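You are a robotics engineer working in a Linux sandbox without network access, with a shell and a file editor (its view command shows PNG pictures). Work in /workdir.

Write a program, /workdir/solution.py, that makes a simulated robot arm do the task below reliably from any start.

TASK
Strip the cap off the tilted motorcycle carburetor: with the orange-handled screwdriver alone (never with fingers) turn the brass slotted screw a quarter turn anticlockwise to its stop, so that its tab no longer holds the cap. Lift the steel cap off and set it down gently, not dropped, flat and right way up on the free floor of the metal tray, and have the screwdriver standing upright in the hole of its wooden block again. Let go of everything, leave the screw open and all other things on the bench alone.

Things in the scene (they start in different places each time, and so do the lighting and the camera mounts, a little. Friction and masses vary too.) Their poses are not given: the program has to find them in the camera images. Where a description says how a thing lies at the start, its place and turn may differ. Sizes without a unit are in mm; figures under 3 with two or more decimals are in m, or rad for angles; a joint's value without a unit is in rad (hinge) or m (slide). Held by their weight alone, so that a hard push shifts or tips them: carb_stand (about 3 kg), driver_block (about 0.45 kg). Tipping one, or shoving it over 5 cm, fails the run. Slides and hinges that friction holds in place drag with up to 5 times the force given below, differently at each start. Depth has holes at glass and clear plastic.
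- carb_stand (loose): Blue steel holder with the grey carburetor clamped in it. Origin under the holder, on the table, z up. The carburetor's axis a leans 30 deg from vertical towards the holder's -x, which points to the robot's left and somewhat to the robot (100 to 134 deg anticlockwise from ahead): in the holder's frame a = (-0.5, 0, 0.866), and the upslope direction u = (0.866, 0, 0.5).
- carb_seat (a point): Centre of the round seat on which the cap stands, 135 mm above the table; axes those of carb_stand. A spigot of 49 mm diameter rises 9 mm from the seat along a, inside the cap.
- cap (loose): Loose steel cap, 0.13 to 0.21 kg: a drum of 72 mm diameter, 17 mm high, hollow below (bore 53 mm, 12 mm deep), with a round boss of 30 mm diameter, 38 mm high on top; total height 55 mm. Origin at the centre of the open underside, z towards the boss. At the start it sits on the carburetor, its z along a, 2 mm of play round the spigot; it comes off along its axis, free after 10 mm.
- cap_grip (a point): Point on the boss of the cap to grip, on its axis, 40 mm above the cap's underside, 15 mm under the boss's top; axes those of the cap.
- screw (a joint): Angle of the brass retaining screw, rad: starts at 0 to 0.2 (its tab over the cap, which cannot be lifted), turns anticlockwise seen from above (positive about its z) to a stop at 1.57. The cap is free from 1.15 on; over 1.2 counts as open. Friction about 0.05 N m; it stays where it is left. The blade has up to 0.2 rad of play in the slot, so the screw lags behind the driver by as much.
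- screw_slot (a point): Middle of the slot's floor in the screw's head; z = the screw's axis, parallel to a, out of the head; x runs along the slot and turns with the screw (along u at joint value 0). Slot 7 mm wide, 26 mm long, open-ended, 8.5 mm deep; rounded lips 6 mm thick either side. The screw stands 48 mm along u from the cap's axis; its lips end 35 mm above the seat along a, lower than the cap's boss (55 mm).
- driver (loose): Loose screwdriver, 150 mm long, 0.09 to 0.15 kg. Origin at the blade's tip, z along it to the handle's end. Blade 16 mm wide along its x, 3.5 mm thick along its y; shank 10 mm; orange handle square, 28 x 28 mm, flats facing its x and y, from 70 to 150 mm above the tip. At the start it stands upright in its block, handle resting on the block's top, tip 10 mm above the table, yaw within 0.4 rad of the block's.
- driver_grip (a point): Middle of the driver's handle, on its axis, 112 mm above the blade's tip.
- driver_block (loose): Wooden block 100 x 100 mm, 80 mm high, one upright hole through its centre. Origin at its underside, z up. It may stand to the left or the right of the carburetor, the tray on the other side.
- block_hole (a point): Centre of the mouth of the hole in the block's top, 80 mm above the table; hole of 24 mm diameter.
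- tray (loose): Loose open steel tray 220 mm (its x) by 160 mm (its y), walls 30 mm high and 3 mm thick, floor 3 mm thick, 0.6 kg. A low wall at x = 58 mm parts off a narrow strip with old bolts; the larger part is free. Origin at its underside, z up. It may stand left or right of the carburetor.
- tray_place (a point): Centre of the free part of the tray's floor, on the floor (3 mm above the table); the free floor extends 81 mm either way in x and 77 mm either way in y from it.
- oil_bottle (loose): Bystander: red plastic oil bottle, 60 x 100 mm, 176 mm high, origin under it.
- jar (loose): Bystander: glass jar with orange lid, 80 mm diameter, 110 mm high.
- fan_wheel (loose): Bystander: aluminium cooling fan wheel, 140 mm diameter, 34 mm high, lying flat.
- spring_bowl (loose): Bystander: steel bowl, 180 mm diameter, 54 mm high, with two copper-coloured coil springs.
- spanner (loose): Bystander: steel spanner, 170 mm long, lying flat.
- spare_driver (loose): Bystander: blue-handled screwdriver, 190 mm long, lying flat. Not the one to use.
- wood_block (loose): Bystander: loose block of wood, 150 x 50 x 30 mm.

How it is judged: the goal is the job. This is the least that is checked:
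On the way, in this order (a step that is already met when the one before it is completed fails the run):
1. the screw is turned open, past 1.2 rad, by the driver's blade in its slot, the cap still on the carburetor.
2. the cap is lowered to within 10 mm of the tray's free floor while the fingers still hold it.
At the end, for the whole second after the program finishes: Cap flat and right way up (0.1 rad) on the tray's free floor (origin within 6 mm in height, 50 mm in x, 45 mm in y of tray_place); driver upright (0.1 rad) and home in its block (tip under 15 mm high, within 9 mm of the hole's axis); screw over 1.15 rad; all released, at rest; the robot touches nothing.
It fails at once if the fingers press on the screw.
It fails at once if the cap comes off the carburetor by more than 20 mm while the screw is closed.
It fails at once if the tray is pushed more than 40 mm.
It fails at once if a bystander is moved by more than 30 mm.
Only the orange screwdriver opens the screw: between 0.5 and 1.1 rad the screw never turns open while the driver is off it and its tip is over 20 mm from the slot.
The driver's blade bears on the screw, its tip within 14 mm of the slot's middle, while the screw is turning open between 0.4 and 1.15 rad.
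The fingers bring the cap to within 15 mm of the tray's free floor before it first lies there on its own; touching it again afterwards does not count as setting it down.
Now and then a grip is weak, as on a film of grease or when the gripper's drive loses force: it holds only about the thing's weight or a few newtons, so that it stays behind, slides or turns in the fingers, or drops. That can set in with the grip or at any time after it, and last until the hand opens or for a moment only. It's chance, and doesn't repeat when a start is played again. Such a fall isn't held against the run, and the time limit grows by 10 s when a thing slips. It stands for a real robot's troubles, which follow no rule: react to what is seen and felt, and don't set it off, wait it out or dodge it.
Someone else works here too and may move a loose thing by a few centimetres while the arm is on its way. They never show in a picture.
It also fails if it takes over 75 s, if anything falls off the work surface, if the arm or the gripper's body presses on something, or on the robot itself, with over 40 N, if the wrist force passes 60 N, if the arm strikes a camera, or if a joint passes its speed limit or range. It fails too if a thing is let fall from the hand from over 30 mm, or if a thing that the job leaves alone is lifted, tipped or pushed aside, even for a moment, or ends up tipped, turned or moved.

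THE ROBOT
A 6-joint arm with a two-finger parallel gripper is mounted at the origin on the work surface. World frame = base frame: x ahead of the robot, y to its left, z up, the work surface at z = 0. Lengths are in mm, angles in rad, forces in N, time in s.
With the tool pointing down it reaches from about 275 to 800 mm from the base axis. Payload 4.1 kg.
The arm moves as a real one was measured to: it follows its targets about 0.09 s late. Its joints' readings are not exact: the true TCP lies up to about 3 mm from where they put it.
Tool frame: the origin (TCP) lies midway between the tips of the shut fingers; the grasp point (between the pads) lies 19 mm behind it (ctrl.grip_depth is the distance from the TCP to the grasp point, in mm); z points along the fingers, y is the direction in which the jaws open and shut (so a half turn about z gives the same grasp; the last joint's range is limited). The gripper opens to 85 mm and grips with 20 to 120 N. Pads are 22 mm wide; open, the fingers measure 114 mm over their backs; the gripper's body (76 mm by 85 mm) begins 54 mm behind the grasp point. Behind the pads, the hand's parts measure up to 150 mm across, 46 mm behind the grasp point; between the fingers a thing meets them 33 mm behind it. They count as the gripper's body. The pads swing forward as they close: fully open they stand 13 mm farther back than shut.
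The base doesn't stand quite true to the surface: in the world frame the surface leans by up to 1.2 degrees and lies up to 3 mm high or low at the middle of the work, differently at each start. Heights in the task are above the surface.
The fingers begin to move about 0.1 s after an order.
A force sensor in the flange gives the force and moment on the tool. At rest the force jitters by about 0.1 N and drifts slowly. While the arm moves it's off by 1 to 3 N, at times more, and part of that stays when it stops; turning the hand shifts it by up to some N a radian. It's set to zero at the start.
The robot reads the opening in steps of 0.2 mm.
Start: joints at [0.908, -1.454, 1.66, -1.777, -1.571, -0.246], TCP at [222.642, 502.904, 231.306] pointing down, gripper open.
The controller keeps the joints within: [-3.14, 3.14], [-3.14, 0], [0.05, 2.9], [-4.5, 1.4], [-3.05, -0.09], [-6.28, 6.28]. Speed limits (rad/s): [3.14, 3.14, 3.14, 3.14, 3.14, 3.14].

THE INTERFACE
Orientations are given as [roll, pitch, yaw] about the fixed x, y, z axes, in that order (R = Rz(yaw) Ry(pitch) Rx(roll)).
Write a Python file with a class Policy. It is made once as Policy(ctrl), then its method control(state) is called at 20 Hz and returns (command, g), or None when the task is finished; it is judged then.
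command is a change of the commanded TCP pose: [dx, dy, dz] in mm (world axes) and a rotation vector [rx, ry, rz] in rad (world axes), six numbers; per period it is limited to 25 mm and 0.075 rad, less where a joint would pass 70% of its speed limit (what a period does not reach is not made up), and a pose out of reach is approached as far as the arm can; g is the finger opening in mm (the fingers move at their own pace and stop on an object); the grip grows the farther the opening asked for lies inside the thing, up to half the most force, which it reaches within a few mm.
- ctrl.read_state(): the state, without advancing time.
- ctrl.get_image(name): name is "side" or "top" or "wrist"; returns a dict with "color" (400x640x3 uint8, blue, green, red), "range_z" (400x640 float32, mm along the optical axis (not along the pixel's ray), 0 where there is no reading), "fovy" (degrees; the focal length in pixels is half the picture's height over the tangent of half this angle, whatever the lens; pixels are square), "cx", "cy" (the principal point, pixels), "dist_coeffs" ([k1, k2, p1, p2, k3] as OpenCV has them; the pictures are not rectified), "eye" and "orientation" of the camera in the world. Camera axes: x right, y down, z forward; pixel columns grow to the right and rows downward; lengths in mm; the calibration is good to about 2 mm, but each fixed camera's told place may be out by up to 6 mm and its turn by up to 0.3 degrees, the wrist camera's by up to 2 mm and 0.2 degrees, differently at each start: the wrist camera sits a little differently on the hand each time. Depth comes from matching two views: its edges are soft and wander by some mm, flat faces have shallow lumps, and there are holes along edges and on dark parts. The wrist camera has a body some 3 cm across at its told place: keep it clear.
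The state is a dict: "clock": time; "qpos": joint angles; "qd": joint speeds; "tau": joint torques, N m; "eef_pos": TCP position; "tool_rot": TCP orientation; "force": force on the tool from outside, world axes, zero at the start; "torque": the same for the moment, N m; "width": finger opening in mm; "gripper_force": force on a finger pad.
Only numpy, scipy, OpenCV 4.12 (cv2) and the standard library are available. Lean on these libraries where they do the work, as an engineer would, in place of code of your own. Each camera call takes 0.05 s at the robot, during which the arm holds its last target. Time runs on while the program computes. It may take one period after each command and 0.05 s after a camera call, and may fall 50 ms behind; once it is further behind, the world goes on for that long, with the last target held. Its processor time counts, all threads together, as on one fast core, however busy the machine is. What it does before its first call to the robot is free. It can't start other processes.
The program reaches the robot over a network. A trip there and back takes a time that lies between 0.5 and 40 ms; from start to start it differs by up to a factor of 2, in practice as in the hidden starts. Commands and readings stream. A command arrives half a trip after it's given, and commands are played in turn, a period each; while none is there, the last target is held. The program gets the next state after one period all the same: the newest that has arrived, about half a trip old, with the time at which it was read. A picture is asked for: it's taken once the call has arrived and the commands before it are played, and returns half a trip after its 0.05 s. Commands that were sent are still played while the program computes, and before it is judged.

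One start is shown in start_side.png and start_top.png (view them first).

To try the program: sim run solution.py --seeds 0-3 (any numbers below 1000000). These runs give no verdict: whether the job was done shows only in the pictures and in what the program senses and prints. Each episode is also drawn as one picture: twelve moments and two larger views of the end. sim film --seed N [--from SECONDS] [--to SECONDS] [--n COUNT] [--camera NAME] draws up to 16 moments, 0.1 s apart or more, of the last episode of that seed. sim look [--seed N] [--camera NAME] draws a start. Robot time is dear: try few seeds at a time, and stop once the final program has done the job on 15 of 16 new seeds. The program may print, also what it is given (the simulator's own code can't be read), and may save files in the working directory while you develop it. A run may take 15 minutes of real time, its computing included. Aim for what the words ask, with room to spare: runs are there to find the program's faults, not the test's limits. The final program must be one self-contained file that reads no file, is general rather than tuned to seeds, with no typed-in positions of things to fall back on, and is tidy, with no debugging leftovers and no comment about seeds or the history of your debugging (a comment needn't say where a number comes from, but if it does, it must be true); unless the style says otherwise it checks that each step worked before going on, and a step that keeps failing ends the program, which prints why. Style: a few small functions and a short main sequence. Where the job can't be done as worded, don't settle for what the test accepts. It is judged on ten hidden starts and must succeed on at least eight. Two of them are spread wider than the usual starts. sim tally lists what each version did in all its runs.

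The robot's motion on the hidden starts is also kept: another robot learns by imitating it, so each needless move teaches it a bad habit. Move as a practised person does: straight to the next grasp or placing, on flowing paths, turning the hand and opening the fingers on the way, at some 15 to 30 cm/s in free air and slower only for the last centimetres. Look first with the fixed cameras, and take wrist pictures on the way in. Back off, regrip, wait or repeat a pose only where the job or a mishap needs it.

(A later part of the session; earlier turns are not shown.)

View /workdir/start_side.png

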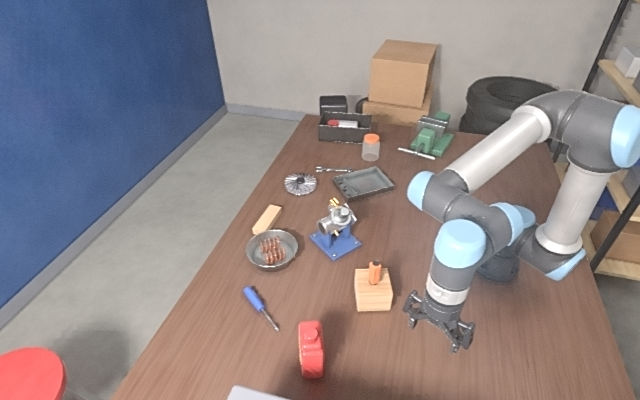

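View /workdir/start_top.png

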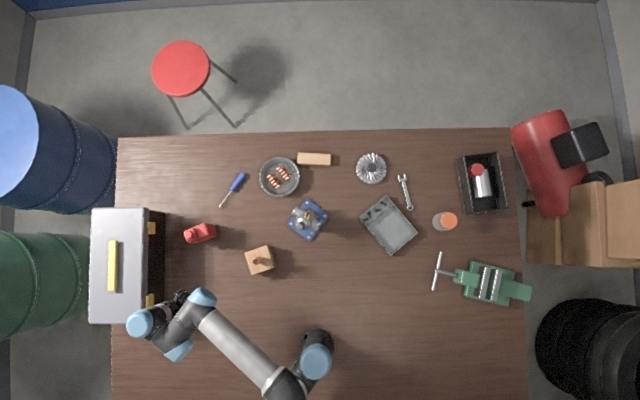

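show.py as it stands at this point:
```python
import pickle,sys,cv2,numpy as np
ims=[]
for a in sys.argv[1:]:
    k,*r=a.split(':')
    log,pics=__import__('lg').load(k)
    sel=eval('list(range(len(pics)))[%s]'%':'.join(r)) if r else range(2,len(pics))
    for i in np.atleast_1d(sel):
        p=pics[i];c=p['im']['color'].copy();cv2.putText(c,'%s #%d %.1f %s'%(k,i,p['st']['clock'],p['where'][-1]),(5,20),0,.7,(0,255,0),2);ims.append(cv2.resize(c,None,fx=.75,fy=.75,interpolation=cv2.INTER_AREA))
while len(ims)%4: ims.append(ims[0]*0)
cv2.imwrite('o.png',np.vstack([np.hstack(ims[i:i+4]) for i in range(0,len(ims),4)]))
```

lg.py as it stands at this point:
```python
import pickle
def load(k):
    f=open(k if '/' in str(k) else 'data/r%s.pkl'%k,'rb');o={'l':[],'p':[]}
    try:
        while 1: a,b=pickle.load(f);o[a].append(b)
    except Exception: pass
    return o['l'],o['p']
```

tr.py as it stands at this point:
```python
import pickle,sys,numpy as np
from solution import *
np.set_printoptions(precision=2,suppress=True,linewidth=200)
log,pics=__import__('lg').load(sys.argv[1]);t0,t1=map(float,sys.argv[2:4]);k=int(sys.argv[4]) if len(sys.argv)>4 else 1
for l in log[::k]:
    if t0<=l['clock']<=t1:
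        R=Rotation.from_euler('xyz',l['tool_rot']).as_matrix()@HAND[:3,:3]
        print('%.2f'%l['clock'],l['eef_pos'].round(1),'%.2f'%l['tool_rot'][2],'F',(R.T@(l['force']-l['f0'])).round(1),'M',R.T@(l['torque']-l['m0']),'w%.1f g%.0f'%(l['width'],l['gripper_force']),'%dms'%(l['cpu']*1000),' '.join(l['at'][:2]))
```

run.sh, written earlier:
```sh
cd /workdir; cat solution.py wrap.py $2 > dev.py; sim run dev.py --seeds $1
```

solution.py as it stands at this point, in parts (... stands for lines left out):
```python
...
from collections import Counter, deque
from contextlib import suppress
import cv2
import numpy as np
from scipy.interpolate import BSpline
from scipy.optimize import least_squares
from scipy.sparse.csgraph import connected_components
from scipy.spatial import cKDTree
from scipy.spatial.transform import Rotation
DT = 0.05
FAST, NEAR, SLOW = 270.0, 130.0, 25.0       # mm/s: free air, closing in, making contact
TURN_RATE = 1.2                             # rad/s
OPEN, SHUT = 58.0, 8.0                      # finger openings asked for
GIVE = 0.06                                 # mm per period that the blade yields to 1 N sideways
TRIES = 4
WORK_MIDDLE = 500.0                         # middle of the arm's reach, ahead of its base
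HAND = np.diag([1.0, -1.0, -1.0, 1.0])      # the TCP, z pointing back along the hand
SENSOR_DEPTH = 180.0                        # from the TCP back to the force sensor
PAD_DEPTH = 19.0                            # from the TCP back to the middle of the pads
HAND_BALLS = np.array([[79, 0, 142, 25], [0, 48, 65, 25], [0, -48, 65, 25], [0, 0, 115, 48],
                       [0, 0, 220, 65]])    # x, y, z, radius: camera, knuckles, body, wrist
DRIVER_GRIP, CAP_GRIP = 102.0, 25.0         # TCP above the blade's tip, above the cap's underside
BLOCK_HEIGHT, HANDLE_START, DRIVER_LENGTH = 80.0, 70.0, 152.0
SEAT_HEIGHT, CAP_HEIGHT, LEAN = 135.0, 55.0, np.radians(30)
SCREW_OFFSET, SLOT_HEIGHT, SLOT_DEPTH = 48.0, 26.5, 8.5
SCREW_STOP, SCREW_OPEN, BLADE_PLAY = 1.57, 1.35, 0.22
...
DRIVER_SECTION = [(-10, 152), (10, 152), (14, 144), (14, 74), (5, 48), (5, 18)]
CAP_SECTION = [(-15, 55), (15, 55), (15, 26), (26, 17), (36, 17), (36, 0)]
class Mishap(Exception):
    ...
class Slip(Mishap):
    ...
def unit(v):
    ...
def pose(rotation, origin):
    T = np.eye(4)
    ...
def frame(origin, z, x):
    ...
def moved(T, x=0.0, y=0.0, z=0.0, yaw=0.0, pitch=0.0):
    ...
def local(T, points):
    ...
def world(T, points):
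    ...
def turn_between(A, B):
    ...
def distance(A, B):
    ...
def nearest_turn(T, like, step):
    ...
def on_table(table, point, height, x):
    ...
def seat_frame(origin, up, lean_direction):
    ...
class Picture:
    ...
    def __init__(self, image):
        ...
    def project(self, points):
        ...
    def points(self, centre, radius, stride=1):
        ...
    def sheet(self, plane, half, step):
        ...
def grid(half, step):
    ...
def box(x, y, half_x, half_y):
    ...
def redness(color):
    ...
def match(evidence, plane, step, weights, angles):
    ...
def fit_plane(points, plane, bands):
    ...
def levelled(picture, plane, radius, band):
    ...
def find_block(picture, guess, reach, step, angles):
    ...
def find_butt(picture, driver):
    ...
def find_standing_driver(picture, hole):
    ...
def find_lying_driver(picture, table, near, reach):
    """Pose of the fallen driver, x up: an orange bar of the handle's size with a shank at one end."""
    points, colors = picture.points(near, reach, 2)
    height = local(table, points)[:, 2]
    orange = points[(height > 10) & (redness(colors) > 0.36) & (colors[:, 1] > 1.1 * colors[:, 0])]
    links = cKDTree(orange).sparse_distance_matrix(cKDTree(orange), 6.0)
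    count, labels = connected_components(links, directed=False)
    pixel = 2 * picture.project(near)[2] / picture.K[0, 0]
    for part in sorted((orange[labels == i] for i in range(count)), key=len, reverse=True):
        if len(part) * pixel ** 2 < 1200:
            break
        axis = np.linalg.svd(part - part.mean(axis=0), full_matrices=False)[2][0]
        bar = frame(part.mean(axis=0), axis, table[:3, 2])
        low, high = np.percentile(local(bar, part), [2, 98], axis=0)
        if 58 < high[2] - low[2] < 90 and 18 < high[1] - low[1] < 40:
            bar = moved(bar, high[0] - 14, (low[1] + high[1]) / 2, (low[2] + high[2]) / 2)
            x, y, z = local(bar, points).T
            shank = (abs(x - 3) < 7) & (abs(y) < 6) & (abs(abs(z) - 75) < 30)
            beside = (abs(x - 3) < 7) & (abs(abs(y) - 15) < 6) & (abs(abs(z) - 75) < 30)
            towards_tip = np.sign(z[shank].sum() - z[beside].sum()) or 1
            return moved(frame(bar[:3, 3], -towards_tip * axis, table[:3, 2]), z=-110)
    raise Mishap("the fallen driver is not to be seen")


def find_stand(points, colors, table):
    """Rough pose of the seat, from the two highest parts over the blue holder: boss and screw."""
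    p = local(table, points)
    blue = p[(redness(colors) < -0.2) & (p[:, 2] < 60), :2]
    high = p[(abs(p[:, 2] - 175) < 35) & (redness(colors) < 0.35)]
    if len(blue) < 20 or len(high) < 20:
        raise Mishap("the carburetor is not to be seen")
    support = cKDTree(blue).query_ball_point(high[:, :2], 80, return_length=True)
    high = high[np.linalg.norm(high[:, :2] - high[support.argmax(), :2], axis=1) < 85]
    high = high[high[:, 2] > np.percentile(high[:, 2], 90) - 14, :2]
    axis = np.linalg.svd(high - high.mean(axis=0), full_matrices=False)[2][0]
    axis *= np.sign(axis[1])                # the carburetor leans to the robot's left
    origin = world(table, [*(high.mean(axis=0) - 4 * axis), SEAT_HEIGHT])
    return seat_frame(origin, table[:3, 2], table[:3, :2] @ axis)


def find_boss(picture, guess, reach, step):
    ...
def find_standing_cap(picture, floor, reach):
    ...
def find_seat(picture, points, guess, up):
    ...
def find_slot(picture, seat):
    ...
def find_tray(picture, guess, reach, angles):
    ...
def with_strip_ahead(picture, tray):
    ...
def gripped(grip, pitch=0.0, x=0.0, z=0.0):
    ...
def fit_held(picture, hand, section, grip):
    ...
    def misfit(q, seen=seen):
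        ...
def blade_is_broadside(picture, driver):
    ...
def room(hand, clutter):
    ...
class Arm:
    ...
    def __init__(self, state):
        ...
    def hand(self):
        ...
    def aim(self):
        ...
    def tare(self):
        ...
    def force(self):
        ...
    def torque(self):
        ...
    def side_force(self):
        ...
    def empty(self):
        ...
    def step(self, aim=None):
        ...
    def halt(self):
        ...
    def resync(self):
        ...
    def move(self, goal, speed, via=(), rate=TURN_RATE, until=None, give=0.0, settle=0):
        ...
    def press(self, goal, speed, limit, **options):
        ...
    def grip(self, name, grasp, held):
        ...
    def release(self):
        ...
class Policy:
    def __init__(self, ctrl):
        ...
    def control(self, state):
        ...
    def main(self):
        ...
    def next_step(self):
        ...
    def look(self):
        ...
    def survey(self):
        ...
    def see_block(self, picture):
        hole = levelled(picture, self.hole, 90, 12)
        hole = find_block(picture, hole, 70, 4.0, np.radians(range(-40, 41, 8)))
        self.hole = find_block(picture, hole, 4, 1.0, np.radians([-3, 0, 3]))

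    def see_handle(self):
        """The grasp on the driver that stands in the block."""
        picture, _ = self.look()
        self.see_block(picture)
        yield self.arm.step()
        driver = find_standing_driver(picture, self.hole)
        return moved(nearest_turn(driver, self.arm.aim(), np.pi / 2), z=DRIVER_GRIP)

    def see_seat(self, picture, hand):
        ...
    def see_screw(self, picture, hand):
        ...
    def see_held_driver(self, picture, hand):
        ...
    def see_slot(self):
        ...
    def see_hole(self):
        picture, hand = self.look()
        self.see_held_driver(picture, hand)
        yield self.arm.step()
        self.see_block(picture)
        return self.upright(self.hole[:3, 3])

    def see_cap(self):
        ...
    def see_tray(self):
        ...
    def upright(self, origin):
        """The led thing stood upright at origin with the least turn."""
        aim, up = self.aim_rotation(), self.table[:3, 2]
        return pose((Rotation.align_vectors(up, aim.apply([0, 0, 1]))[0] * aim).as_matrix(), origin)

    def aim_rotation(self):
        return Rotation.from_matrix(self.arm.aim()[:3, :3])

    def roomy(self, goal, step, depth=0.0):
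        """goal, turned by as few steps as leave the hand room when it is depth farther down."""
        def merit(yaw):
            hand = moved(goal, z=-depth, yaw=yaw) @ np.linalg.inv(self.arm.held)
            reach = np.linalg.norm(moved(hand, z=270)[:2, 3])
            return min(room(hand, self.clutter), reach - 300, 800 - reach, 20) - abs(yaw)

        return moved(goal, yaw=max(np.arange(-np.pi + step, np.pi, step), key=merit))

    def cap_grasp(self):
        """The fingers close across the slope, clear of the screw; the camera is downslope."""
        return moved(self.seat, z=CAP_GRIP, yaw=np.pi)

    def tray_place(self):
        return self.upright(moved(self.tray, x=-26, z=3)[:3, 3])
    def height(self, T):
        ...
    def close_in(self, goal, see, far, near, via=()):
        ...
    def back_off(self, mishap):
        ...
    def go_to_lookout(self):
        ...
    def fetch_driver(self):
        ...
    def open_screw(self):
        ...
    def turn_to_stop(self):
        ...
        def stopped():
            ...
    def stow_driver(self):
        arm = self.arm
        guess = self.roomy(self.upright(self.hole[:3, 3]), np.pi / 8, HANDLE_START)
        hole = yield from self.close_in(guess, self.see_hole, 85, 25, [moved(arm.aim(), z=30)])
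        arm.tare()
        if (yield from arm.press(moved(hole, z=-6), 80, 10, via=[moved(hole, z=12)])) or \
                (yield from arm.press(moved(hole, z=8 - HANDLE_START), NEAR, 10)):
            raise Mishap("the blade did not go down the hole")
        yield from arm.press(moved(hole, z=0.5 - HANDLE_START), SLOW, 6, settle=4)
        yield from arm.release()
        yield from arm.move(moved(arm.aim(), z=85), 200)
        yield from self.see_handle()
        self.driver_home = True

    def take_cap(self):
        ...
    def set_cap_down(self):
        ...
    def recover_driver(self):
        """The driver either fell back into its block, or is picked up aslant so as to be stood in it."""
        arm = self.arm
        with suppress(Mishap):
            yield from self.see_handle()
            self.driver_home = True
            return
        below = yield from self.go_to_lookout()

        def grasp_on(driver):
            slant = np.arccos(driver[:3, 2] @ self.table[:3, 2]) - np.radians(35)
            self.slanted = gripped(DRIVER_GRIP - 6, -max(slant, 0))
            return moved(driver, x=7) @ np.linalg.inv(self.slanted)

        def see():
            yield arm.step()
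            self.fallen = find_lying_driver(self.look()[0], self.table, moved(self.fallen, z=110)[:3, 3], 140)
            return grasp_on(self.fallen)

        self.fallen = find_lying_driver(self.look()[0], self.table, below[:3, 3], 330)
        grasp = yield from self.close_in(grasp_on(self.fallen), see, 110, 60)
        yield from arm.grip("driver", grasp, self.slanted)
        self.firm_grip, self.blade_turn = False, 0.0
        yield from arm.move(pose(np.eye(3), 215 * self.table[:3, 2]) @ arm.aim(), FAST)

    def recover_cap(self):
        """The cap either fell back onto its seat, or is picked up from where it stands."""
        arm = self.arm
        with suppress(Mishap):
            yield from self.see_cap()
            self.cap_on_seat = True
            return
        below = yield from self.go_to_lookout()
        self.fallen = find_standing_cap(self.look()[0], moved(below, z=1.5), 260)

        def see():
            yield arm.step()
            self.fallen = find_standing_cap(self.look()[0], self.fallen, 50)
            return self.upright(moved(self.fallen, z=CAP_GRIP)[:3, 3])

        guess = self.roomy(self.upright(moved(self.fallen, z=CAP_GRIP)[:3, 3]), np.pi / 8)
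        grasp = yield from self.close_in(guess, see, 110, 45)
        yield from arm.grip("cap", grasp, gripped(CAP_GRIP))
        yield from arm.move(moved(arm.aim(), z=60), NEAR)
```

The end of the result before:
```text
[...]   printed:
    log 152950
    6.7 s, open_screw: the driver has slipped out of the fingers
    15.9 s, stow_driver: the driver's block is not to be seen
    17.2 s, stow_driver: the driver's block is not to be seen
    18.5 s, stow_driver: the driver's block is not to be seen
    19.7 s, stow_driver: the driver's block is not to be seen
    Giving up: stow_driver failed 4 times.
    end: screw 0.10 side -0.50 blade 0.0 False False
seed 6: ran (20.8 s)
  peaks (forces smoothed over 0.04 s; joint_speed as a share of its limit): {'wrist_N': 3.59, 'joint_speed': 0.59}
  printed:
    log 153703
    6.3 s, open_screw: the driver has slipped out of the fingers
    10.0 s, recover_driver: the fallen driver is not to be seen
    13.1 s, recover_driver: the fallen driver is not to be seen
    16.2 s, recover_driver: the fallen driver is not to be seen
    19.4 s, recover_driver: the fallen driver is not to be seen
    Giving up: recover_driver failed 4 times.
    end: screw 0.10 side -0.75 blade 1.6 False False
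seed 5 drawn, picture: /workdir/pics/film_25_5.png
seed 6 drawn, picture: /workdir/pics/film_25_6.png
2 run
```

```bash
cd /workdir; python3 show.py 152950:5:12 153703:5:10; cp data/r152950.pkl old/d5.pkl; cp data/r153703.pkl old/d6.pkl
```

View /workdir/o.png

View /workdir/pics/film_25_5.png

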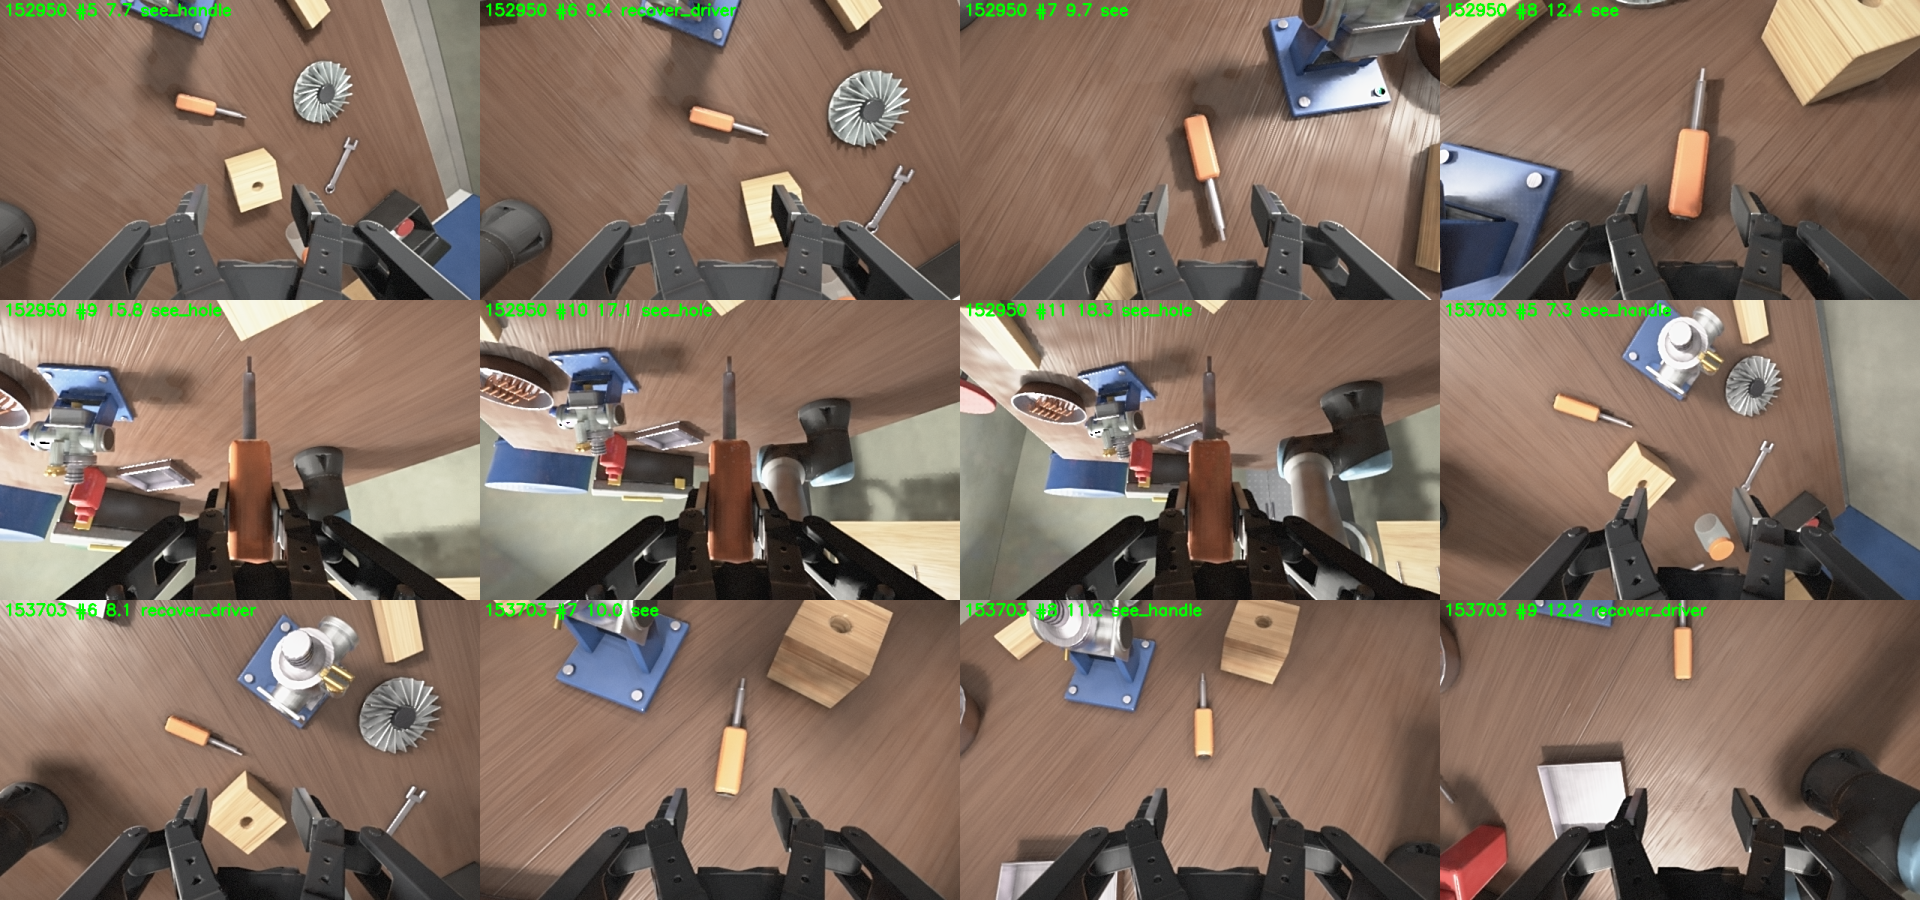

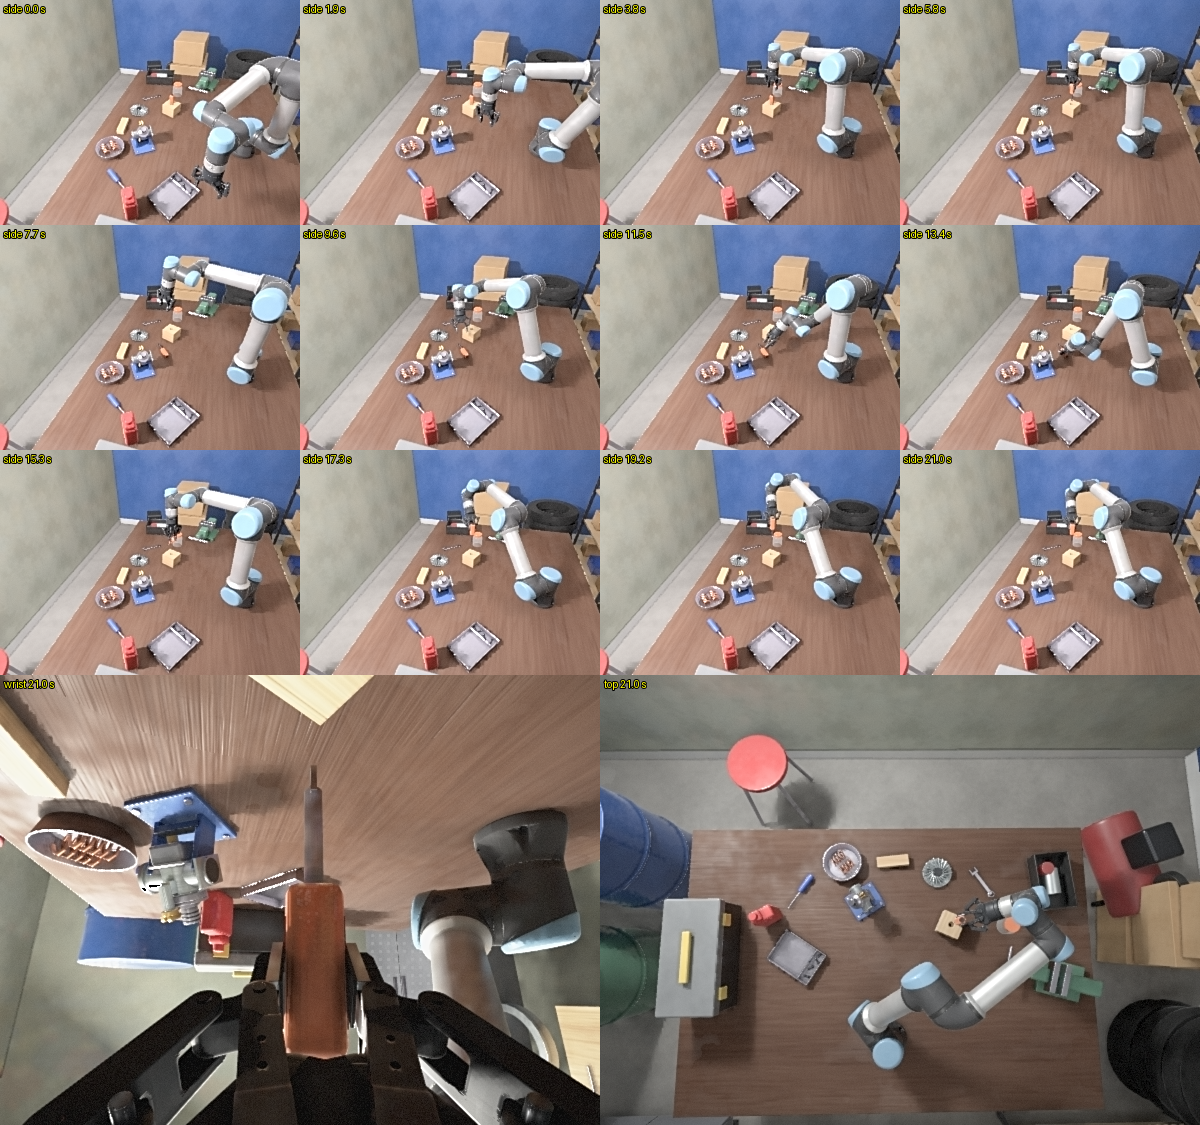

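```bash
cd /workdir; cat > t3.py <<'E'
from solution import *
from lg import load
np.set_printoptions(precision=1,suppress=True,linewidth=200)
ims=[]
for f,I in(('old/d5.pkl',(5,6,7,8)),('old/d6.pkl',(5,6,7,8,9))):
  log,pics=load(f);fall=pics[9]['fallen'];c=moved(fall,z=110)
  for i in I:
    P=Picture(pics[i]['im']);table=pics[i]['table']
    try: d=find_lying_driver(P,table,c[:3,3],200);print(f,i,moved(d,z=110)[:3,3],d[:3,2]*10,local(table,moved(d,z=110)[:3,3])[2])
    except Mishap as e: print(f,i,e)
    pts,col=P.points(c[:3,3],140,2);h=local(table,pts)[:,2];o=(h>10)&(redness(col)>.36)&(col[:,1]>1.1*col[:,0]);q=local(c,pts)
    im=np.zeros((560,200,3),'u1')
    for a,b,k in zip(q,col,o):
        if abs(a[1])<50 and a[0]>-9: cv2.circle(im,(int(100+a[1]*2),int(280+a[2]*2)),1,(0,255,0) if k else (255,255,255),-1)
    ims.append(im)
cv2.imwrite('o.png',np.hstack(ims))
E
python3 t3.py
```

View /workdir/o.png

```text
old/d5.pkl 5 [514.4 -69.4  17.7] [ 5.3 -8.5  0.4] 19.012632128791076
old/d5.pkl 6 [514.9 -69.4  16.3] [ 5.5 -8.4 -0.1] 17.602550684645138
old/d5.pkl 7 [513.6 -70.3  15.8] [-5.7  8.2  0.2] 17.141777760432745
old/d5.pkl 8 [514.6 -69.8  15.3] [-6.   8.   0.1] 16.654035826027524
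old/d6.pkl 5 the fallen driver is not to be seen
old/d6.pkl 6 [410.  -27.5  23.5] [-5.6  8.2  0.3] 22.408836513244626
old/d6.pkl 7 the fallen driver is not to be seen
old/d6.pkl 8 the fallen driver is not to be seen
old/d6.pkl 9 [407.5 -25.   24.1] [-5.6  8.3  0.4] 23.01618529493515
```

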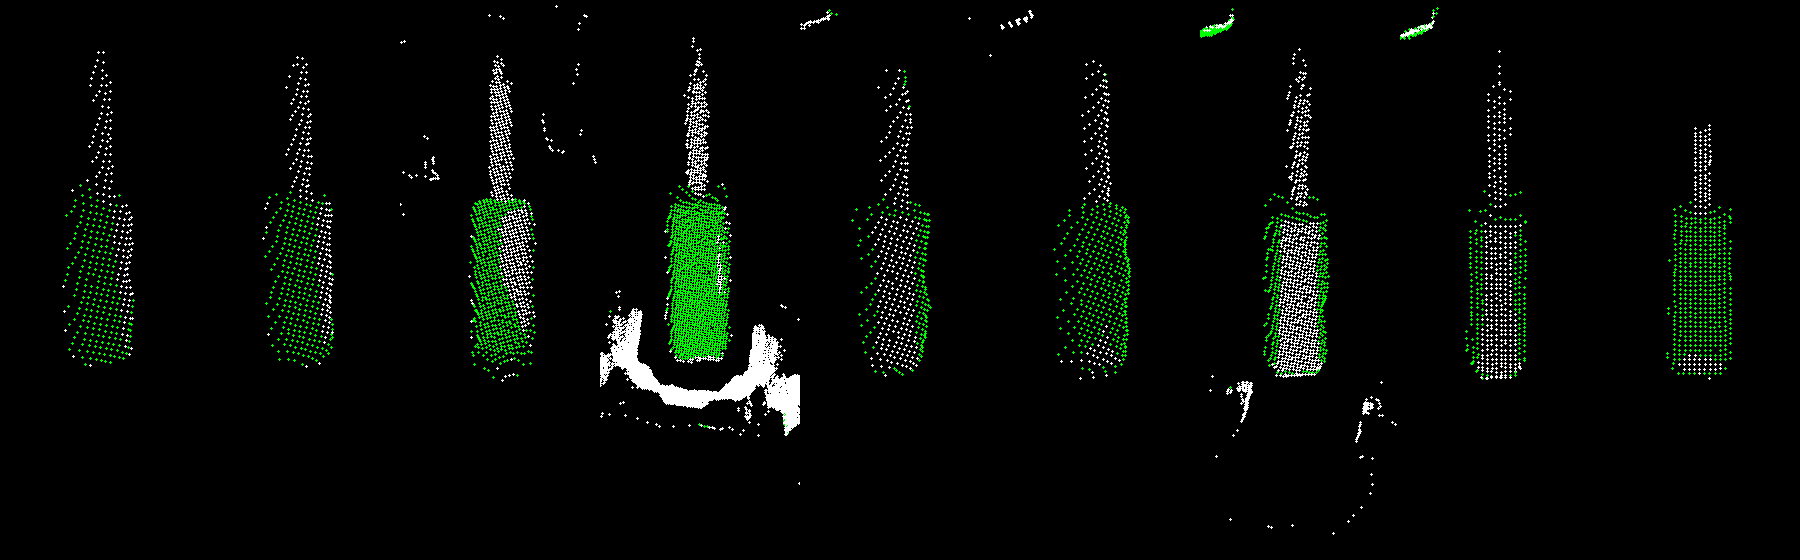

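```bash
cd /workdir; python3 - <<'E'
s=open('solution.py').read()
def rep(a,b):
    global s
    assert s.count(a)==1,(s.count(a),a)
    s=s.replace(a,b)
a=s.index("    points, colors = picture.points(near, reach, 2)");b=s.index("def find_stand(")
s=s[:a]+'''    points, colors = picture.points(near, reach, 2)
    raised = local(table, points)[:, 2] > 9
    orange = points[(local(table, points)[:, 2] > 20) & (redness(colors) > 0.15)]
    orange = orange[np.unique(np.round(orange / 3), axis=0, return_index=True)[1]]
    links = cKDTree(orange).sparse_distance_matrix(cKDTree(orange), 6.5)
    count, labels = connected_components(links, directed=False)
    for part in sorted((orange[labels == i] for i in range(count)), key=len, reverse=True):
        if len(part) < 100:
            break
        axis = np.linalg.svd(part - part.mean(axis=0), full_matrices=False)[2][0]
        bar = frame(part.mean(axis=0), axis, table[:3, 2])
        low, high = np.percentile(local(bar, part), [2, 98], axis=0)
        if 62 < high[2] - low[2] < 90 and 19 < high[1] - low[1] < 38:
            bar = moved(bar, high[0] - 15, (low[1] + high[1]) / 2, (low[2] + high[2]) / 2)
            x, y, z = local(bar, points[raised]).T
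            past_end = (abs(x) < 10) & (abs(abs(z) - 75) < 28)
            votes = np.sign(z) * past_end * (2 * (abs(y) < 10) - 1) * (abs(y) < 22)
            if abs(votes.sum()) > 10:
                return moved(frame(bar[:3, 3], -votes.sum() * axis, table[:3, 2]), z=-110)
    raise Mishap("the fallen driver is not to be seen")


'''+s[b:]
rep('''        hole = levelled(picture, self.hole, 90, 12)
''','''        hole = levelled(picture, frame(self.hole[:3, 3], self.table[:3, 2], self.hole[:3, 0]), 90, 14)
''')
rep('''        picture, _ = self.look()
        self.see_block(picture)
''','''        picture, _ = self.look()
        self.table = fit_plane(picture.points(self.hole[:3, 3], 330, 8)[0], self.table, (16, 6, 3))
        self.see_block(picture)
''')
rep('''        self.see_block(picture)
        return self.upright''','''        if picture.project(self.hole[:3, 3])[1] > 50:       # a slanted hand sees the hole late
            self.see_block(picture)
        return self.upright''')
rep("self.see_hole, 85, 25,","self.see_hole, 85, 18,")
rep("via=[moved(hole, z=12)]","via=[moved(hole, z=10)]")
a=s.index("    def roomy(");b=s.index("    def cap_grasp")
s=s[:a]+'''    def freedom(self, hand):
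        """Margin, up to 20 mm, that a hand pose leaves to things about and to the arm's reach."""
        reach = np.linalg.norm(moved(hand, z=270)[:2, 3])
        return min(room(hand, self.clutter), reach - 270, 800 - reach, 20)

    def roomy(self, goal, step, depth=0.0):
        """goal, turned by as few steps as leave the hand room when it is depth farther down."""
        def merit(yaw):
            return self.freedom(moved(goal, z=-depth, yaw=yaw) @ np.linalg.inv(self.arm.held)) - abs(yaw)

        return moved(goal, yaw=max(np.arange(-np.pi + step, np.pi, step), key=merit))

'''+s[b:]
a=s.index("        below = yield from self.go_to_lookout()\n\n        def grasp_on");b=s.index("    def recover_cap")
s=s[:a]+'''        below = yield from self.go_to_lookout()
        self.fallen = find_lying_driver(self.look()[0], self.table, below[:3, 3], 330)
        incline = np.arccos(self.fallen[:3, 2] @ self.table[:3, 2])
        grips = [gripped(DRIVER_GRIP - 6, min(lean - incline, 0)) for lean in np.radians([45, 35, 28])]
        held = max(grips, key=lambda grip: self.freedom(self.fallen @ np.linalg.inv(grip)))

        def grasp():
            return moved(self.fallen, x=8) @ np.linalg.inv(held)    # high on the handle: fingers off the table

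        def see():
            self.fallen = find_lying_driver(self.look()[0], self.table, moved(self.fallen, z=110)[:3, 3], 140)
            yield arm.step()
            return grasp()

        if self.freedom(grasp()) < -5:
            raise Mishap("there is no room to pick up the fallen driver")
        over = pose(np.eye(3), 200 * self.table[:3, 2]) @ grasp()
        yield from arm.grip("driver", (yield from self.close_in(grasp(), see, 110, 60, [over])), held)
        self.firm_grip, self.blade_turn = False, 0.0
        yield from arm.move(pose(np.eye(3), 215 * self.table[:3, 2]) @ arm.aim(), FAST)

'''+s[b:]
rep('''            yield arm.step()
            self.fallen = find_standing_cap(self.look()[0], self.fallen, 50)
''','''            self.fallen = find_standing_cap(self.look()[0], self.fallen, 50)
            yield arm.step()
''')
open('solution.py','w').write(s)
t=open('t3.py').read()
t=t.replace("table=pics[i]['table']","table=fit_plane(P.points(c[:3,3],330,8)[0],pics[i]['table'],(16,6,3))").replace("c[:3,3],200","c[:3,3],330")
open('t3.py','w').write(t)
E
python3 t3.py;  bash run.sh 5-6 drop.py
```

```text
old/d5.pkl 5 [517.  -69.6  15.8] [-6.1  8.   0.1] 14.555054491605613
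old/d5.pkl 6 [517.4 -69.3  15.1] [-6.   8.   0.1] 14.326960975094293
old/d5.pkl 7 [516.2 -68.9  14.9] [-6.1  8.   0.1] 14.260569715709348
old/d5.pkl 8 [515.  -70.2  14.4] [-6.   8.   0.1] 14.185504827812123
old/d6.pkl 5 [407.3 -24.8  23.8] [-5.7  8.2  0.1] 14.905068661305675
old/d6.pkl 6 [407.3 -23.9  22.7] [-5.7  8.2  0.1] 14.138599260186798
old/d6.pkl 7 [404.6 -22.1  21.8] [-5.8  8.1  0.1] 14.153902685026804
old/d6.pkl 8 [405.5 -21.9  22.1] [-5.8  8.1  0. ] 14.502448799386801
old/d6.pkl 9 [406.4 -22.5  23. ] [-5.7  8.2  0.1] 14.790303770187194
seed 5: ran (46.28 s)
  peaks (forces smoothed over 0.04 s; joint_speed as a share of its limit): {'wrist_N': 4.18, 'joint_speed': 0.49}
  printed:
    log 152950
    6.7 s, open_screw: the driver has slipped out of the fingers
    17.6 s, stow_driver: the driver is not home in its block
    39.5 s, set_cap_down: the thing in the hand is not where it should be
    41.5 s, recover_cap: a flat face is not where it should be
    42.6 s, recover_cap: a flat face is not where it should be
    43.8 s, recover_cap: a flat face is not where it should be
    44.9 s, recover_cap: a flat face is not where it should be
    Giving up: recover_cap failed 4 times.
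    end: screw 1.56 side -0.50 blade 1.6 True False
seed 6: ran (43.17 s)
  peaks (forces smoothed over 0.04 s; joint_speed as a share of its limit): {'wrist_N': 4.41, 'joint_speed': 0.62}
  printed:
    log 153703
    6.3 s, open_screw: the driver has slipped out of the fingers
    16.2 s, stow_driver: the driver is not home in its block
    36.3 s, set_cap_down: the thing in the hand is not where it should be
    38.4 s, recover_cap: a flat face is not where it should be
    39.5 s, recover_cap: a flat face is not where it should be
    40.7 s, recover_cap: a flat face is not where it should be
    41.8 s, recover_cap: a flat face is not where it should be
    Giving up: recover_cap failed 4 times.
    end: screw 1.59 side -0.75 blade 1.6 True False
seed 5 drawn, picture: /workdir/pics/film_27_5.png
seed 6 drawn, picture: /workdir/pics/film_27_6.png
2 run
```

```bash
cd /workdir; python3 show.py 152950:9:15 152950:-7:-3 153703:9:11 153703:-7:-3; python3 tr.py 152950 14.5 26 5;  cp data/r152950.pkl old/d5.pkl; cp data/r153703.pkl old/d6.pkl
```

View /workdir/o.png

```text
14.81 [ 509.9 -248.2  273.2] -1.68 F [ 2.2 -0.5  2.8] M [ 0.15 -2.15 -0.4 ] w27.0 g60 0ms stow_driver:800 close_in:714
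15.06 [ 508.8 -264.3  256. ] -1.68 F [ 6.1 -0.4  3.1] M [ 0.18 -2.86 -0.42] w27.0 g60 1ms stow_driver:800 close_in:714
15.31 [ 508.4 -267.8  227.7] -1.68 F [6.2 0.2 3. ] M [ 0.2  -2.78 -0.44] w27.0 g60 85ms stow_driver:800 close_in:715
15.64 [ 508.1 -270.5  201.7] -1.68 F [-0.4  0.2  1. ] M [ 0.03  0.09 -0.01] w27.0 g60 1ms stow_driver:802 press:508
15.89 [ 508.1 -270.7  182.7] -1.68 F [-0.8 -0.5  1.3] M [-0.01  0.15  0.02] w27.0 g60 0ms stow_driver:803 press:508
16.14 [ 508.2 -270.3  155.9] -1.68 F [-0.6 -0.1  1.5] M [ 0.03  0.1  -0.02] w27.0 g60 0ms stow_driver:803 press:508
16.39 [ 508.1 -269.7  127.5] -1.68 F [-0.3  0.5  0.7] M [ 0.03  0.06 -0.02] w27.0 g60 1ms stow_driver:805 press:508
16.64 [ 508.2 -269.6  116.5] -1.68 F [-1.8  0.3  0.6] M [0.04 0.16 0.01] w27.0 g60 0ms stow_driver:805 press:508
16.89 [ 508.2 -269.5  113.8] -1.68 F [-1.9 -0.6  2.1] M [0.01 0.35 0.02] w29.4 g0 0ms stow_driver:806 release:532
17.14 [ 508.  -271.1  114.9] -1.68 F [-2.   0.2  1.7] M [0.02 0.36 0.01] w58.0 g0 1ms stow_driver:807 move:503
17.39 [ 505.4 -296.   132.4] -1.68 F [-1.9 -0.6  1.3] M [ 0.02  0.28 -0.02] w58.0 g0 1ms stow_driver:807 move:503
17.72 [ 501.5 -331.7  157.5] -1.68 F [-0.8  0.7  1. ] M [ 0.04  0.3  -0.02] w58.0 g0 0ms back_off:729 move:503
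17.97 [ 498.3 -361.6  178.6] -1.68 F [-0.6  0.1  0.4] M [-0.    0.28 -0.03] w58.0 g0 0ms back_off:729 move:503
18.22 [ 495.9 -383.6  193.9] -1.68 F [-1.3 -0.9  2.6] M [-0.01  0.34  0.02] w58.0 g0 1ms back_off:729 move:503
18.54 [ 495.7 -385.1  195.1] -1.68 F [-1.5  0.1  1. ] M [0.01 0.3  0.  ] w58.0 g0 16ms fetch_driver:746 close_in:708
18.79 [ 495.3 -386.9  201.1] -1.71 F [-0.   1.   1.5] M [ 0.03  0.18 -0.03] w58.0 g0 2ms fetch_driver:746 close_in:708
19.04 [ 496.7 -368.1  224.9] -1.81 F [-1.6 -0.7  2.6] M [-0.06  0.61 -0.01] w58.0 g0 0ms fetch_driver:746 close_in:708
19.29 [ 499.9 -329.5  239.5] -1.90 F [-1.3 -0.3  3.3] M [-0.16  1.01  0.04] w58.0 g0 0ms fetch_driver:746 close_in:708
19.62 [ 503.  -295.5  232.6] -1.98 F [-2.8 -1.1  5.4] M [-0.27  1.45  0.1 ] w58.0 g0 0ms fetch_driver:746 close_in:714
19.87 [ 504.  -285.7  206.8] -1.92 F [-2.3 -1.3  6.1] M [-0.24  1.68  0.17] w58.0 g0 2ms fetch_driver:746 close_in:714
20.19 [ 504.5 -281.3  176.8] -1.75 F [0.2 1.  2.4] M [ 0.1  -0.06 -0.03] w58.0 g0 0ms fetch_driver:747 grip:514
20.44 [ 504.9 -279.2  150.4] -1.68 F [0.1 1.2 1.5] M [ 0.09 -0.06 -0.04] w58.0 g0 0ms fetch_driver:747 grip:514
20.69 [ 504.9 -278.5  120.1] -1.66 F [0.7 0.9 0.4] M [ 0.08 -0.05 -0.01] w58.0 g0 2ms fetch_driver:747 grip:519
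20.94 [ 504.9 -278.2  108.8] -1.65 F [-0.1  0.9  1.5] M [ 0.08 -0.06 -0.01] w41.1 g0 0ms fetch_driver:747 grip:519
21.19 [ 505.1 -278.3  108.9] -1.65 F [0.2 1.5 2.6] M [ 0.17 -0.14 -0.01] w27.4 g59 2ms fetch_driver:749 move:503
21.44 [ 504.8 -278.5  125.8] -1.65 F [ 0.1  1.9 -1.3] M [ 0.11 -0.07 -0.03] w27.4 g59 0ms fetch_driver:749 move:503
21.69 [ 505.  -279.5  175.2] -1.65 F [-0.5  1.   0.1] M [ 0.09 -0.04  0.01] w27.4 g59 2ms fetch_driver:749 move:503
22.02 [ 504.8 -280.2  230.3] -1.64 F [ 0.5  0.8 -2.7] M [ 0.   -0.1  -0.03] w27.4 g59 0ms open_screw:764 close_in:708
22.27 [ 509.9 -265.3  280.3] -1.50 F [0.4 0.9 2. ] M [ 0.08 -0.12 -0.02] w27.4 g59 0ms open_screw:764 close_in:708
22.52 [ 523.3 -212.1  318.4] -1.22 F [ 0.8  1.3 -0.3] M [0.25 0.06 0.03] w27.4 g59 0ms open_screw:764 close_in:708
22.77 [ 537.  -145.9  338.5] -0.93 F [-0.6  3.3  1.3] M [0.47 0.19 0.06] w27.4 g59 0ms open_screw:764 close_in:708
23.02 [548.7 -77.7 350.3] -0.63 F [0.1 3.9 0.6] M [0.66 0.18 0.06] w27.4 g59 0ms open_screw:764 close_in:708
23.27 [558.2  -9.7 357.7] -0.34 F [-1.7  4.2  0.9] M [0.86 0.16 0.09] w27.4 g59 1ms open_screw:764 close_in:708
23.52 [566.3  56.9 362.7] -0.05 F [0.2 5.6 1.9] M [ 1.   -0.    0.07] w27.4 g59 0ms open_screw:764 close_in:708
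23.77 [574.1 121.4 364.8] 0.24 F [1.3 5.6 0.4] M [ 1.08 -0.18  0.08] w27.4 g59 0ms open_screw:764 close_in:708
24.09 [583.6 171.2 353.8] 0.50 F [2.2 5.2 2.3] M [ 1.24 -0.32  0.09] w27.4 g59 0ms open_screw:764 close_in:714
24.42 [588.2 168.7 321.9] 0.58 F [2.1 5.5 0.5] M [ 1.29 -0.2   0.06] w27.4 g59 127ms open_screw:767 move:503
24.67 [590.7 161.1 304.9] 0.59 F [2.1 4.7 1.5] M [ 1.22 -0.19  0.11] w27.4 g59 0ms open_screw:767 move:503
24.92 [595.6 154.9 290.8] 0.58 F [-0.4  0.3 -0.2] M [ 0.04 -0.02 -0.01] w27.4 g59 1ms open_screw:769 press:508
25.17 [598.7 151.1 282.1] 0.58 F [-0.5 -0.6 -0.5] M [-0.01 -0.02  0.01] w27.4 g59 0ms open_screw:769 press:508
25.42 [600.2 148.9 277.3] 0.58 F [-0.9 -0.   0.5] M [ 0.03 -0.    0.01] w27.4 g59 0ms open_screw:769 press:508
25.67 [600.6 148.3 276.2] 0.59 F [-0.2 -0.4  0.4] M [ 0.02  0.02 -0.02] w27.4 g59 1ms open_screw:773 turn_to_stop:791
25.92 [600.5 148.5 276.1] 0.73 F [-1.   0.5 -0.2] M [ 0.02  0.01 -0.  ] w27.4 g59 0ms open_screw:773 turn_to_stop:791
```

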